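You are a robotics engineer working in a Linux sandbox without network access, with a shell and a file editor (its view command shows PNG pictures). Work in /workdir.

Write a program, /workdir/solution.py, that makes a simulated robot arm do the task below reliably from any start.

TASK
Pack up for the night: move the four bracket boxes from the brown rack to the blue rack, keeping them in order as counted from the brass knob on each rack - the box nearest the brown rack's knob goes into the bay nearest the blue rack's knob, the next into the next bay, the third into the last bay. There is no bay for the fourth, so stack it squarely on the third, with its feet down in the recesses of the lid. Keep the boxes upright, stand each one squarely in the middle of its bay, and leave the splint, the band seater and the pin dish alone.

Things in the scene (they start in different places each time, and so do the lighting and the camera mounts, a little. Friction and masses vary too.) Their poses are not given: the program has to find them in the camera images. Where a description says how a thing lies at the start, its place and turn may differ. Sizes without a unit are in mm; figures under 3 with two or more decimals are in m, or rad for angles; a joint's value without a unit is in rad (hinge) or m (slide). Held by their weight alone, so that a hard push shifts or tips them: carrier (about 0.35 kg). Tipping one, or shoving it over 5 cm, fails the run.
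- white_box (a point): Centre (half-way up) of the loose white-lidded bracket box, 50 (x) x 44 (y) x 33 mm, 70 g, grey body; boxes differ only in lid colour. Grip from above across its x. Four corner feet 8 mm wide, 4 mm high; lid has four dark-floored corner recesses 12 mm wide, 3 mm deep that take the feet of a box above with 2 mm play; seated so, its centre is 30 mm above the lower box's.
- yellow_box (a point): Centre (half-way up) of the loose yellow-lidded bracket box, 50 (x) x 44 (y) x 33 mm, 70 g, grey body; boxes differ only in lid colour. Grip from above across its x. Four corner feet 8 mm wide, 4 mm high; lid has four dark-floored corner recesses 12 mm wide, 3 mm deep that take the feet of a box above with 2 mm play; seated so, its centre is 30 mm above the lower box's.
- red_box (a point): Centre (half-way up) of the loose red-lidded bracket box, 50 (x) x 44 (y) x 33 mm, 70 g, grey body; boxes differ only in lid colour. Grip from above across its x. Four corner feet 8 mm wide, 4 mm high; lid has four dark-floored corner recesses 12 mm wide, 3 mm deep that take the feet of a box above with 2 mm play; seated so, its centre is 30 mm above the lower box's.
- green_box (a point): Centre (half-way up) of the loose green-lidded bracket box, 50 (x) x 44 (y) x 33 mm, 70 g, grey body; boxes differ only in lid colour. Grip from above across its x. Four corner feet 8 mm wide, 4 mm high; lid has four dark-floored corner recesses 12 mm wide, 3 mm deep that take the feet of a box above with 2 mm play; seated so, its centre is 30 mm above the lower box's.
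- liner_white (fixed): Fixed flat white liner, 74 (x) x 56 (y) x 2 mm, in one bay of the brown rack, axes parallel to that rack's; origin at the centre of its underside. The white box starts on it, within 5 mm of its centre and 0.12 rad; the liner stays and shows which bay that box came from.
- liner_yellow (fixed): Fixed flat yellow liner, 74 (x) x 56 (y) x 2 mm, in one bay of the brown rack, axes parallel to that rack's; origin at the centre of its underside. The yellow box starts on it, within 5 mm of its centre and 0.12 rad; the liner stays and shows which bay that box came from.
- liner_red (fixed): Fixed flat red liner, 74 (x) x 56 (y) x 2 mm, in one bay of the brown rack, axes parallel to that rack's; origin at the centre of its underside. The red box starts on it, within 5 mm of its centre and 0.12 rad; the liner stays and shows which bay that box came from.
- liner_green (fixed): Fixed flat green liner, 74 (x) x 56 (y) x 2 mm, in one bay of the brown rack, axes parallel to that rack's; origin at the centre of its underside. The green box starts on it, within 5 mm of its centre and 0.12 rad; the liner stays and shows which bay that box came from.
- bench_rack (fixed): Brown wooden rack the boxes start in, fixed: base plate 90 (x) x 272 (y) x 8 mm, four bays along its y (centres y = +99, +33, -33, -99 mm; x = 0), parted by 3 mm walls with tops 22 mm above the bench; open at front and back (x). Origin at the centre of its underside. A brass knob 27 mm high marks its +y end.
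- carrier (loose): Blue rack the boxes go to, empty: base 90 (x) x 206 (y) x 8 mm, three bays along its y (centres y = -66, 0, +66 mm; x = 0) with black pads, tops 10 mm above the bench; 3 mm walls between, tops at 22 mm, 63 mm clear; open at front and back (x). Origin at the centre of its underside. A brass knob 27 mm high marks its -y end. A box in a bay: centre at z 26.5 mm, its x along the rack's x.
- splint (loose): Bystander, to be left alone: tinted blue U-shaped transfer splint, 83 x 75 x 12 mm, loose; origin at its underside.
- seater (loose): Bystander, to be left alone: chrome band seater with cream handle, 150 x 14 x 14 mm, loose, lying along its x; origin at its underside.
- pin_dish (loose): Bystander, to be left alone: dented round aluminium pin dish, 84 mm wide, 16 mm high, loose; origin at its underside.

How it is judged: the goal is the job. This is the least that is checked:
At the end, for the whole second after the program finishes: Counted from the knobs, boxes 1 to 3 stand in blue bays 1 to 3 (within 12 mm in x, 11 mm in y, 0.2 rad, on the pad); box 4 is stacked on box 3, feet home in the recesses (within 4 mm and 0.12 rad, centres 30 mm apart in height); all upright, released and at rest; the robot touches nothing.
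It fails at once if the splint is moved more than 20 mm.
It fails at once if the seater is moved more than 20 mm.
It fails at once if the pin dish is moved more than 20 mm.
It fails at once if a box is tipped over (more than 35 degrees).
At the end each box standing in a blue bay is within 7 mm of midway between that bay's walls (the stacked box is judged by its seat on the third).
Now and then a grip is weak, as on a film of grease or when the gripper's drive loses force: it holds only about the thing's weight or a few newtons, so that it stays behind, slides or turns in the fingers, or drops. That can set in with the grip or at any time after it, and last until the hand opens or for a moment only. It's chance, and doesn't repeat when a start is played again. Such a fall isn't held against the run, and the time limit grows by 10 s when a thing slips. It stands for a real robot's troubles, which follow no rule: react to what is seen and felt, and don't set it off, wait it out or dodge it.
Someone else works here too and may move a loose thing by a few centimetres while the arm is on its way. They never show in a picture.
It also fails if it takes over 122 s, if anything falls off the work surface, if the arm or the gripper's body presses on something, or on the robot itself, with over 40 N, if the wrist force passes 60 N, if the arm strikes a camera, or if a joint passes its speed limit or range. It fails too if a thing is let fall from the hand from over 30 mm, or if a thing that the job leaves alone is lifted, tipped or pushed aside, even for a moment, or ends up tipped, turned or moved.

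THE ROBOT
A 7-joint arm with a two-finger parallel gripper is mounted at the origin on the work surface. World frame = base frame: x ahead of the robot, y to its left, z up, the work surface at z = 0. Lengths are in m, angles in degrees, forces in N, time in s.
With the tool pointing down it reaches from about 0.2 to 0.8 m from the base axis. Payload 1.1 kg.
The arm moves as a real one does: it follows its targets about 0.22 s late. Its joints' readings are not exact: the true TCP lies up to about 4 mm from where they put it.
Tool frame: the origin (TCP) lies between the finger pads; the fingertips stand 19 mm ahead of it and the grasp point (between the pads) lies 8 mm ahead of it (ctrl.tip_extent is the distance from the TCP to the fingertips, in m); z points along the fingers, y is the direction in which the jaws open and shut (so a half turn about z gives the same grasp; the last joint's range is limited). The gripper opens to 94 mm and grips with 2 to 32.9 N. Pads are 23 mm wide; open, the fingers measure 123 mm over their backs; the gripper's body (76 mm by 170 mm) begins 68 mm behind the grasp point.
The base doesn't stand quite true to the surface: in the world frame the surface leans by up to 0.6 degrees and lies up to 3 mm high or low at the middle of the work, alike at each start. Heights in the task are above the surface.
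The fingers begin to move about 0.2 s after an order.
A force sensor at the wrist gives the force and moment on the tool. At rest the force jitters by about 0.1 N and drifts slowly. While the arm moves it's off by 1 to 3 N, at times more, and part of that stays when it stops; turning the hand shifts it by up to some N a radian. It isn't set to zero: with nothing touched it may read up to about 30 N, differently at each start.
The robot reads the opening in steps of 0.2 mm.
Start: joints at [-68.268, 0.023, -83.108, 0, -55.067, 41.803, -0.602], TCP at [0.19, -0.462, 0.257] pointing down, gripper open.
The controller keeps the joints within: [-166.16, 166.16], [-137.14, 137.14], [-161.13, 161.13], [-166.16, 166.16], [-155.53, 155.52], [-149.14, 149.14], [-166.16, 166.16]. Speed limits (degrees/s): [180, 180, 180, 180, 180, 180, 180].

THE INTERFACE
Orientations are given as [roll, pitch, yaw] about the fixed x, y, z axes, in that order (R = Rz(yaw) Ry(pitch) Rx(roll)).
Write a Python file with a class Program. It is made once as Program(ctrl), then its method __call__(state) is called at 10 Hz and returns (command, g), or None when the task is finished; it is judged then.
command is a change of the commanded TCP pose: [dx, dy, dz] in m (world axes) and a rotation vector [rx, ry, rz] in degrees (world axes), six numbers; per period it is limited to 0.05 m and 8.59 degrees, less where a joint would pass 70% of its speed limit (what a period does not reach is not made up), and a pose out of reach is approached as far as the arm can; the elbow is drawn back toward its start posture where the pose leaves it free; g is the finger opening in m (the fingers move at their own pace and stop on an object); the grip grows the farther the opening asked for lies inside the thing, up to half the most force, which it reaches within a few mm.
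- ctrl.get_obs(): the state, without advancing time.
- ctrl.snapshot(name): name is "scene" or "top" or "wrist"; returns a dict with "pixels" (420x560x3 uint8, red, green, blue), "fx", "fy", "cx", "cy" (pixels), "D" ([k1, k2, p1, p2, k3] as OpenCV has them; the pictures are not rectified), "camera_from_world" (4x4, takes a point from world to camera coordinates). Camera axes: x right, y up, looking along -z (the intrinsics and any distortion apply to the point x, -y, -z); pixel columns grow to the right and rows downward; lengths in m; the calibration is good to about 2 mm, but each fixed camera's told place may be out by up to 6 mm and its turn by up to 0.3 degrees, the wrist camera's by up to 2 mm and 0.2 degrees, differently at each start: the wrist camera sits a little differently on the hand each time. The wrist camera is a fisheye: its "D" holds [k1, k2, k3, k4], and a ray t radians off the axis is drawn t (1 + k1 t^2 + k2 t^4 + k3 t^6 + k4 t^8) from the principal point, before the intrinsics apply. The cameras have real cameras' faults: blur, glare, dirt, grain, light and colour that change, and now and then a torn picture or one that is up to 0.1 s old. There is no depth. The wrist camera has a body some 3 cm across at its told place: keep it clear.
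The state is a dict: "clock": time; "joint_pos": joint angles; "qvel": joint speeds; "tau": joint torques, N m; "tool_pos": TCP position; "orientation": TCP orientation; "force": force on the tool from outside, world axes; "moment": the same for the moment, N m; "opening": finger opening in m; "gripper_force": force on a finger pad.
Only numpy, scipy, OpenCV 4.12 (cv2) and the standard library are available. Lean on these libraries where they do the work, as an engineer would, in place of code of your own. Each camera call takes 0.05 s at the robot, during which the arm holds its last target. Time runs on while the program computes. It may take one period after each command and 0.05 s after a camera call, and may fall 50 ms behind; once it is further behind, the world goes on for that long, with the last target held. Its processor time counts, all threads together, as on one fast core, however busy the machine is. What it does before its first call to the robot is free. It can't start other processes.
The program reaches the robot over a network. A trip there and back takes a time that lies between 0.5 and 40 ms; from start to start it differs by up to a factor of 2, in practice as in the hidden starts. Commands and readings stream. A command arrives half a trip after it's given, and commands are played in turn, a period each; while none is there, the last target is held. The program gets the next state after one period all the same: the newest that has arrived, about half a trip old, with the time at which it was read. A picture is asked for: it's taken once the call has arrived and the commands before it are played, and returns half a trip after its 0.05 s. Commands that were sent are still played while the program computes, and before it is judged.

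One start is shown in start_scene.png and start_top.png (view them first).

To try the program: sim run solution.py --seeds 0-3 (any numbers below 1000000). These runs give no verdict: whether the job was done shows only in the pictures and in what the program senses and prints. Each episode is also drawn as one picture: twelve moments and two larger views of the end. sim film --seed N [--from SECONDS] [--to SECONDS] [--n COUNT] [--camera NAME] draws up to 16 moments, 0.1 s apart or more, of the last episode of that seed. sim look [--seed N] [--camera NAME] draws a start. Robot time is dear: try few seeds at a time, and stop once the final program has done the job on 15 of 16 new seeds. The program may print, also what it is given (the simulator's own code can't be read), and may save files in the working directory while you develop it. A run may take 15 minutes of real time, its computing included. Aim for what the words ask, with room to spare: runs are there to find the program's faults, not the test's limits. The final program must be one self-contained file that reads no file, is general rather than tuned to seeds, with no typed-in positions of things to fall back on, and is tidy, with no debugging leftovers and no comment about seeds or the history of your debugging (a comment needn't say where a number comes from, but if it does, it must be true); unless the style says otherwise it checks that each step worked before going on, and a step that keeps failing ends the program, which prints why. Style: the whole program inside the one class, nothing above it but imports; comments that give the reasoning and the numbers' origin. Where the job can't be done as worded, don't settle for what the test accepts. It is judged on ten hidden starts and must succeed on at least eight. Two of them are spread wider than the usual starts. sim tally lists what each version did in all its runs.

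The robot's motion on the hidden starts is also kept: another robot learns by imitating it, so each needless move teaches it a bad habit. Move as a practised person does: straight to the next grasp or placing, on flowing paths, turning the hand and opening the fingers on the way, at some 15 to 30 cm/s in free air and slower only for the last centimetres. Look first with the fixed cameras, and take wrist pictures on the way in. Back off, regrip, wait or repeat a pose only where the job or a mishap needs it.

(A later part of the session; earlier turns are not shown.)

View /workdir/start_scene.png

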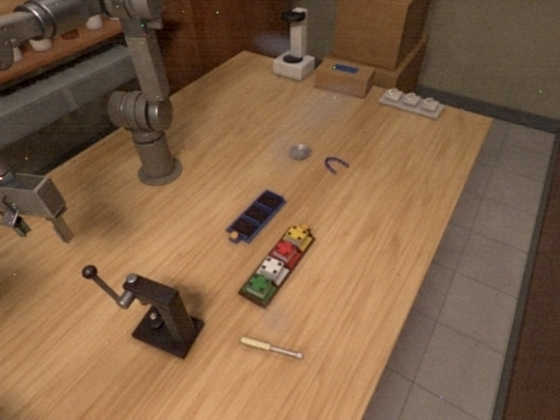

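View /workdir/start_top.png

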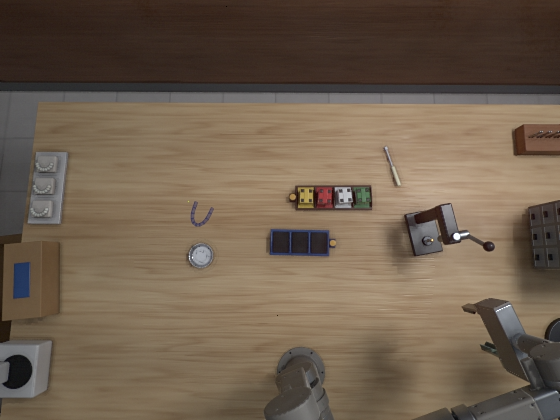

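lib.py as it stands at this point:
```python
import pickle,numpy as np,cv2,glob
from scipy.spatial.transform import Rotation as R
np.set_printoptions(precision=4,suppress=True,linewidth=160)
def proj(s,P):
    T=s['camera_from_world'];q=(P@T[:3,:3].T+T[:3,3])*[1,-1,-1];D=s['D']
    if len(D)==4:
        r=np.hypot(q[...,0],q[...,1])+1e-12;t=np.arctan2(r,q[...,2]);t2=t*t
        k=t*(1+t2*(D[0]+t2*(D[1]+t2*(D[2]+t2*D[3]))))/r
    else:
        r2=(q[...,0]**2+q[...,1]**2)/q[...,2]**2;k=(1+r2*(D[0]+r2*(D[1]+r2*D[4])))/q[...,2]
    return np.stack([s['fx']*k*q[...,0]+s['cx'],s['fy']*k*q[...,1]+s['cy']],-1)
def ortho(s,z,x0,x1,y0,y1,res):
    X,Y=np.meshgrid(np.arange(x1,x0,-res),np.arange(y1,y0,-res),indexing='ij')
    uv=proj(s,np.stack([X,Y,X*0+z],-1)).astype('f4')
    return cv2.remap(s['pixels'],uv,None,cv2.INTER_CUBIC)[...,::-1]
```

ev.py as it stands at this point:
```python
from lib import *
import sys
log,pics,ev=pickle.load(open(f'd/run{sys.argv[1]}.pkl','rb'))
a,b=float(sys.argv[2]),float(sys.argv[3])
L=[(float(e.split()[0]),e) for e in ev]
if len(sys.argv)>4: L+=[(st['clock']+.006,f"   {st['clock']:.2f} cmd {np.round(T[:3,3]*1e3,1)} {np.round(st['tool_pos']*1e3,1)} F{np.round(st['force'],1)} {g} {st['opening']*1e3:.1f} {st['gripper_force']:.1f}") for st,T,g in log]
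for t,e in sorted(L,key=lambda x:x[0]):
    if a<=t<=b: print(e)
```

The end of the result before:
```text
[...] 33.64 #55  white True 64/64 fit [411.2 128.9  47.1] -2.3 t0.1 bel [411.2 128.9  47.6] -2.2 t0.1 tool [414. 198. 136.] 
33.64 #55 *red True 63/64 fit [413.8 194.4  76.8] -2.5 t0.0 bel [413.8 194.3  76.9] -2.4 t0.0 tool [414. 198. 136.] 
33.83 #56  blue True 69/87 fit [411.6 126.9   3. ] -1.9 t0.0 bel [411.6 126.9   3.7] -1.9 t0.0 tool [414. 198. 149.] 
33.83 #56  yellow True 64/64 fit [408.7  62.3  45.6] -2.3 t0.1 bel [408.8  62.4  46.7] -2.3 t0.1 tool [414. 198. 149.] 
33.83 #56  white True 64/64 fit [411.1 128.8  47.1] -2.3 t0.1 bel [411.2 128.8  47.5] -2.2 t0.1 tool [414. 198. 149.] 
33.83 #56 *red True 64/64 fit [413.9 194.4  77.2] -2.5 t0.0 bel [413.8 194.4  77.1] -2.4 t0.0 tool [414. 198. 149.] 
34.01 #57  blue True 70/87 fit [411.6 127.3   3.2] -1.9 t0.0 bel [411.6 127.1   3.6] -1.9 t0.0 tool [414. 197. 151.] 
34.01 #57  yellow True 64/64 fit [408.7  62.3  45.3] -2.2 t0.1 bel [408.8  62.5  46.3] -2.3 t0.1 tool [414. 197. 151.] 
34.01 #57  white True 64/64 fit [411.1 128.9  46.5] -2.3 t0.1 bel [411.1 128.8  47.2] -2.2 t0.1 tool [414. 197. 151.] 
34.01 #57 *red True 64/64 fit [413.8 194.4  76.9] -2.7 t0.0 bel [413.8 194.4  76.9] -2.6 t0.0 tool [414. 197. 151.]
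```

```bash
cd /workdir; cat > pv.py <<'E'
from lib import *
import sys
ims=[]
for a in sys.argv[1:]:
    n,idx=a.split(':')
    log,pics,ev=pickle.load(open(f'd/run{n}.pkl','rb'))
    for i in idx.split(','):
        im=pics[int(i)][1]['pixels'][20:310,150:420,::-1];im=(255*(im/255.)**.65).astype('u1')
        im=cv2.resize(im,None,fx=1.8,fy=1.8);cv2.putText(im,i,(5,20),0,.7,(255,255,255),2);ims.append(im)
while len(ims)%4: ims.append(ims[0]*0)
cv2.imwrite('m.png',np.vstack([np.hstack(ims[i:i+4]) for i in range(0,len(ims),4)]))
E
python3 pv.py 587961:11,31,33,47 389202:11,21,33,45; python3 ev.py 389202 0 40 | grep -E '\*|grip|TOUCH|blue|False' | cut -c1-150
```

View /workdir/m.png

```text
2.80 #3  blue True 84/105 fit [637.5  88.9  -1.9] 3.9 t0.0 bel [637.   88.3  -1.6] 3.9 t0.0 tool [341. -11. 205.] 
3.38 #4  blue True 87/110 fit [6.348e+02 8.600e+01 5.000e-01] 3.8 t0.1 bel [636.4  87.8  -0.8] 3.8 t0.0 tool [412.  94. 166.] 
3.38 #4 *white True 32/32 fit [478.6 179.7  45.4] -6.9 t0.0 bel [478.6 180.   44.9] -6.9 t0.0 tool [412.  94. 166.] 
3.77 #5  blue True 92/110 fit [ 6.35e+02  8.69e+01 -6.00e-01] 3.6 t0.1 bel [ 6.35e+02  8.69e+01 -6.00e-01] 3.7 t0.1 tool [455. 152. 127.] 
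3.77 #5 *white True 48/48 fit [478.2 178.5  47.1] -6.7 t0.0 bel [478.9 179.5  46.1] -6.7 t0.0 tool [455. 152. 127.] 
4.15 #6  blue True 83/110 fit [633.7  86.6   1.2] 3.5 t0.2 bel [ 6.345e+02  8.690e+01 -2.000e-01] 3.6 t0.1 tool [477. 180.  77.] 
4.15 #6 *white True 42/44 fit [477.8 178.1  48. ] -6.5 t0.0 bel [478.2 178.5  46.9] -6.6 t0.0 tool [477. 180.  77.] 
5.13 #7  blue True 72/110 fit [634.1  86.6   1. ] 3.6 t0.3 bel [634.3  86.6   0.7] 3.6 t0.2 tool [479. 181.  45.] 
5.42 #7 TRAVEL blue
5.92 #8  grip [-3.1 -2.1 -2.5] 89.8 t0.0 fit 29/34 [-3.3 -2.2 -2.7] 89.4 t0.0
5.92 #8 *blue True 77/110 fit [633.7  86.1   2.2] 4.1 t0.3 bel [634.1  86.2   0.9] 3.9 t0.2 tool [476. 180.  64.] 
6.50 #9  grip [-3.2 -2.1 -2.6] 89.7 t0.0 fit 28/32 [-3.5 -2.1 -3. ] 89.4 t0.0
6.50 #9 *blue True 63/90 fit [632.2  85.2   1.9] 4.2 t0.2 bel [632.8  85.1   1.1] 4.0 t0.2 tool [554. 109. 109.] 
6.50 #9  red False 27/59 fit [497.7  79.5  54.7] -9.2 t0.0 bel [465.1 112.5  47.7] -10.5 t0.0 tool [554. 109. 109.] 
6.88 #10  grip [-3.3 -2.1 -2.7] 89.6 t0.0 fit 29/33 [-3.5 -2.1 -3. ] 89.2 t0.0
6.88 #10 *blue False 38/42 fit [6.315e+02 8.680e+01 1.000e-01] 4.1 t0.2 bel [632.8  85.1   1.1] 4.0 t0.2 tool [611.  52. 102.] 
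7.27 #11  grip [-3.3 -2.1 -2.8] 89.6 t0.0 fit 33/33 [-3.7 -2.1 -3.2] 89.3 t0.0
7.27 #11 *blue False 22/26 fit [631.7  88.1   1.8] 3.7 t0.2 bel [632.8  85.1   1.1] 4.0 t0.2 tool [638.  24.  71.] 
8.35 #11 TOUCH touched err [ 0.3 -0.2 -0.6] push 9.5
8.35 #12  grip [-3.4 -2.1 -2.9] 89.5 t0.0 fit 31/32 [-3.8 -2.1 -3.4] 89.3 t0.0
9.82 #14  blue True 57/66 fit [633.8  86.8  -1.5] 3.1 t0.2 bel [6.329e+02 8.610e+01 5.000e-01] 3.5 t0.2 tool [560.  63. 122.] 
10.20 #15  blue True 56/73 fit [634.2  85.9   0.9] 3.2 t0.3 bel [6.331e+02 8.640e+01 6.000e-01] 3.4 t0.2 tool [494.  99. 107.] 
10.20 #15 *red True 41/41 fit [465.4 113.3  47.8] -11.1 t0.0 bel [465.4 113.2  47.9] -10.7 t0.0 tool [494.  99. 107.] 
10.64 #16  blue True 58/77 fit [6.355e+02 8.600e+01 3.000e-01] 3.5 t0.3 bel [6.345e+02 8.590e+01 6.000e-01] 3.4 t0.3 tool [468. 114.  76.] 
10.64 #16 *red True 36/40 fit [464.9 113.1  48. ] -10.2 t0.0 bel [465.  113.1  48. ] -10.5 t0.0 tool [468. 114.  76.] 
11.61 #17 TRAVEL blue
12.11 #18  grip [-2.7 -2.  -2.6] 89.7 t0.0 fit 30/32 [-2.9 -2.1 -2.8] 89.0 t0.0
12.11 #18 *blue True 58/72 fit [637.   86.1  -1.7] 4.5 t0.3 bel [635.6  85.7   0.7] 3.9 t0.3 tool [464. 115.  64.] 
12.49 #19  grip [-2.7 -2.1 -2.7] 89.6 t0.0 fit 26/30 [-2.7 -2.2 -2.7] 89.2 t0.0
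12.49 #19 *blue True 64/86 fit [6.339e+02 8.640e+01 4.000e-01] 4.7 t0.4 bel [635.5  86.1   0.8] 4.3 t0.3 tool [516. 113. 104.] 
12.94 #20  grip [-2.7 -2.2 -2.7] 89.6 t0.0 fit 26/30 [-2.6 -2.3 -2.6] 89.3 t0.0
12.94 #20 *blue True 55/67 fit [632.7  85.8  -1.6] 4.7 t0.3 bel [ 6.351e+02  8.530e+01 -5.000e-01] 4.5 t0.3 tool [592. 102. 104.] 
13.32 #21  grip [-2.7 -2.1 -2.6] 89.5 t0.0 fit 31/31 [-2.9 -2.  -2.8] 89.3 t0.0
13.32 #21 *blue True 43/49 fit [6.317e+02 8.630e+01 2.000e-01] 4.0 t0.3 bel [632.6  85.6  -0.8] 4.2 t0.3 tool [632.  93.  73.] 
14.51 #21 TOUCH touched err [-0.3  0.1 -0.4] push 6.8
14.51 #22  grip [-2.7 -2.1 -2.6] 89.5 t0.0 fit 31/31 [-2.9 -2.1 -2.8] 89.3 t0.0
15.38 #23  blue True 47/55 fit [631.9  86.5   0.7] 3.8 t0.3 bel [ 6.322e+02  8.620e+01 -5.000e-01] 4.0 t0.3 tool [629.  88.  62.] 
15.87 #24  blue True 51/58 fit [6.334e+02 8.650e+01 5.000e-01] 2.9 t0.3 bel [6.323e+02 8.640e+01 1.000e-01] 3.5 t0.3 tool [571.  73. 120.] 
15.87 #24 *yellow True 64/64 fit [453.6  43.3  48.5] -8.7 t0.0 bel [454.4  43.4  48.5] -8.3 t0.0 tool [571.  73. 120.] 
16.38 #25 *yellow True 62/62 fit [454.5  42.7  50.1] -8.6 t0.0 bel [454.2  43.   49.2] -8.4 t0.0 tool [492.  55. 111.] 
16.77 #26 *yellow True 34/41 fit [454.   42.9  49.3] -8.0 t0.0 bel [454.1  42.9  49.2] -8.3 t0.0 tool [457.  46.  76.] 
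17.73 #27 TRAVEL blue
18.23 #28  grip [-2.7 -2.  -1.9] 89.7 t0.0 fit 31/33 [-2.7 -2.1 -1.7] 89.0 t0.0
18.71 #29  grip [-2.7 -2.  -1.8] 89.6 t0.0 fit 30/32 [-2.7 -2.1 -1.6] 89.1 t0.0
18.71 #29 *blue True 40/49 fit [634.6  86.5  -1.3] 4.3 t0.3 bel [ 6.332e+02  8.580e+01 -3.000e-01] 3.9 t0.3 tool [521.  81. 107.] 
19.09 #30  grip [-2.7 -2.1 -1.7] 89.5 t0.0 fit 28/32 [-2.7 -2.2 -1.7] 89.1 t0.0
19.09 #30 *blue True 55/67 fit [633.   87.1  -0.8] 4.6 t0.3 bel [ 6.327e+02  8.670e+01 -5.000e-01] 4.2 t0.3 tool [590. 123. 104.] 
19.47 #31  grip [-2.8 -2.1 -1.8] 89.4 t0.0 fit 32/32 [-2.9 -2.1 -2. ] 89.2 t0.0
19.47 #31 *blue True 51/62 fit [631.7  89.   -0. ] 3.7 t0.3 bel [6.315e+02 8.810e+01 2.000e-01] 4.0 t0.3 tool [627. 149.  74.] 
20.65 #31 TOUCH touched err [0.1 0.2 0.3] push 7.3
20.65 #32  grip [-2.8 -2.1 -1.9] 89.4 t0.0 fit 32/33 [-2.9 -2.1 -2. ] 89.2 t0.0
20.65 #32  blue True 49/65 fit [6.319e+02 8.740e+01 4.000e-01] 3.6 t0.3 bel [6.318e+02 8.760e+01 3.000e-01] 3.8 t0.3 tool [629. 157.  45.] 
21.63 #33  blue True 60/75 fit [6.318e+02 8.820e+01 6.000e-01] 3.5 t0.3 bel [6.318e+02 8.800e+01 3.000e-01] 3.6 t0.3 tool [622. 155.  84.] 
22.22 #34  blue True 47/58 fit [ 6.341e+02  8.540e+01 -5.000e-01] 3.0 t0.4 bel [634.   85.6   0. ] 3.3 t0.3 tool [541.  78. 123.] 
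22.22 #34 *green True 64/64 fit [441.5 -20.1  45.6] -10.4 t0.0 bel [443.5 -18.6  46.1] -10.1 t0.0 tool [541.  78. 123.] 
22.59 #35 *green True 64/64 fit [443.6 -18.9  45. ] -10.4 t0.0 bel [443.9 -18.8  45.6] -10.2 t0.0 tool [483.  22. 113.] 
22.98 #36 *green True 48/52 fit [444.9 -18.4  46.9] -10.1 t0.1 bel [444.3 -18.8  45.7] -10.2 t0.0 tool [448. -11.  77.] 
24.74 #38  grip [-2.7 -2.  -4.7] 89.8 t0.0 fit 30/30 [-3.  -2.1 -5. ] 89.4 t0.0
25.32 #39  grip [-2.8 -2.  -4.7] 89.7 t0.0 fit 28/30 [-3.1 -2.1 -5.1] 89.3 t0.0
25.32 #39  blue False 37/41 fit [633.3  86.6   1. ] 4.0 t0.4 bel [634.   85.6   0. ] 3.3 t0.3 tool [538.  65. 160.] 
25.70 #40  grip [-2.8 -2.  -4.7] 89.6 t0.0 fit 28/30 [-3.1 -2.1 -5. ] 89.2 t0.0
25.70 #40  blue True 62/74 fit [632.9  86.9  -2.2] 4.1 t0.3 bel [633.   86.7  -0.7] 3.7 t0.3 tool [597. 119. 151.] 
25.70 #40 *yellow False 17/31 fit [623.5 130.3  51.6] -8.2 t0.0 bel [627.4 154.1  47. ] 3.8 t0.0 tool [597. 119. 151.] 
25.96 #41  grip [-2.9 -2.1 -4.8] 89.6 t0.0 fit 27/30 [-3.3 -2.1 -5.3] 89.2 t0.0
25.96 #41  blue True 57/72 fit [ 6.323e+02  8.700e+01 -2.000e-01] 3.7 t0.3 bel [ 6.326e+02  8.710e+01 -6.000e-01] 3.7 t0.3 tool [622. 144. 125.] 
25.96 #41 *yellow False 9/16 fit [643.4 153.8  53.4] 0.3 t0.0 bel [627.4 154.1  47. ] 3.8 t0.0 tool [622. 144. 125.] 
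26.22 #42  grip [-3.  -2.1 -4.9] 89.5 t0.0 fit 30/30 [-3.3 -2.1 -5.3] 89.2 t0.0
26.22 #42  blue True 59/71 fit [6.32e+02 8.70e+01 2.00e-01] 3.5 t0.3 bel [ 6.321e+02  8.700e+01 -3.000e-01] 3.6 t0.3 tool [627. 154. 115.] 
26.22 #42 *yellow False 16/16 fit [627.7 154.2  46.5] 3.0 t0.0 bel [627.4 154.1  47. ] 3.8 t0.0 tool [627. 154. 115.] 
26.40 #43  grip [-3.  -2.1 -4.9] 89.5 t0.0 fit 30/30 [-3.3 -2.1 -5.4] 89.2 t0.0
26.40 #43  blue True 61/74 fit [ 6.32e+02  8.60e+01 -5.00e-01] 3.5 t0.3 bel [ 6.32e+02  8.63e+01 -3.00e-01] 3.6 t0.3 tool [627. 156. 113.] 
26.40 #43 *yellow True 20/20 fit [627.6 154.2  45.4] 3.0 t0.0 bel [627.5 154.   45.9] 3.7 t0.0 tool [627. 156. 113.] 
26.78 #44  grip [-3.  -2.1 -5. ] 89.5 t0.0 fit 30/30 [-3.4 -2.1 -5.4] 89.1 t0.0
26.78 #44  blue True 53/72 fit [6.321e+02 8.670e+01 1.000e-01] 3.5 t0.3 bel [ 6.32e+02  8.65e+01 -3.00e-01] 3.6 t0.3 tool [630. 157. 109.] 
26.78 #44 *yellow True 20/20 fit [627.8 154.   45.2] 2.0 t0.0 bel [627.5 154.   45.6] 3.3 t0.0 tool [630. 157. 109.] 
27.87 #44 TOUCH touched err [ 0.1  0.4 -0.9] push 8.5
27.87 #45  grip [-3.  -2.1 -5. ] 89.4 t0.0 fit 29/30 [-3.  -2.1 -5. ] 89.2 t0.0
27.87 #45  blue True 53/71 fit [6.32e+02 8.64e+01 4.00e-01] 3.5 t0.3 bel [632.   86.4  -0. ] 3.6 t0.3 tool [630. 158.  71.] 
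29.05 #46  blue True 63/77 fit [6.32e+02 8.67e+01 6.00e-01] 3.5 t0.3 bel [632.   86.6   0. ] 3.5 t0.3 tool [630. 157. 135.] 
29.05 #46 *green True 63/64 fit [627.9 154.2  76.5] 3.0 t0.0 bel [627.8 154.2  76.3] 3.1 t0.0 tool [630. 157. 135.] 
29.29 #47  blue True 65/77 fit [ 6.32e+02  8.66e+01 -2.00e-01] 3.6 t0.3 bel [632.   86.6  -0. ] 3.6 t0.3 tool [629. 157. 149.] 
29.29 #47 *green True 64/64 fit [627.8 154.5  76.2] 3.1 t0.0 bel [627.8 154.4  76.3] 3.1 t0.0 tool [629. 157. 149.] 
29.48 #48  blue True 64/77 fit [6.32e+02 8.62e+01 1.00e-01] 3.5 t0.3 bel [632.   86.5   0. ] 3.5 t0.3 tool [629. 157. 150.] 
29.48 #48 *green True 64/64 fit [627.8 154.2  76.5] 2.9 t0.0 bel [627.8 154.3  76.3] 3.0 t0.0 tool [629. 157. 150.]
```

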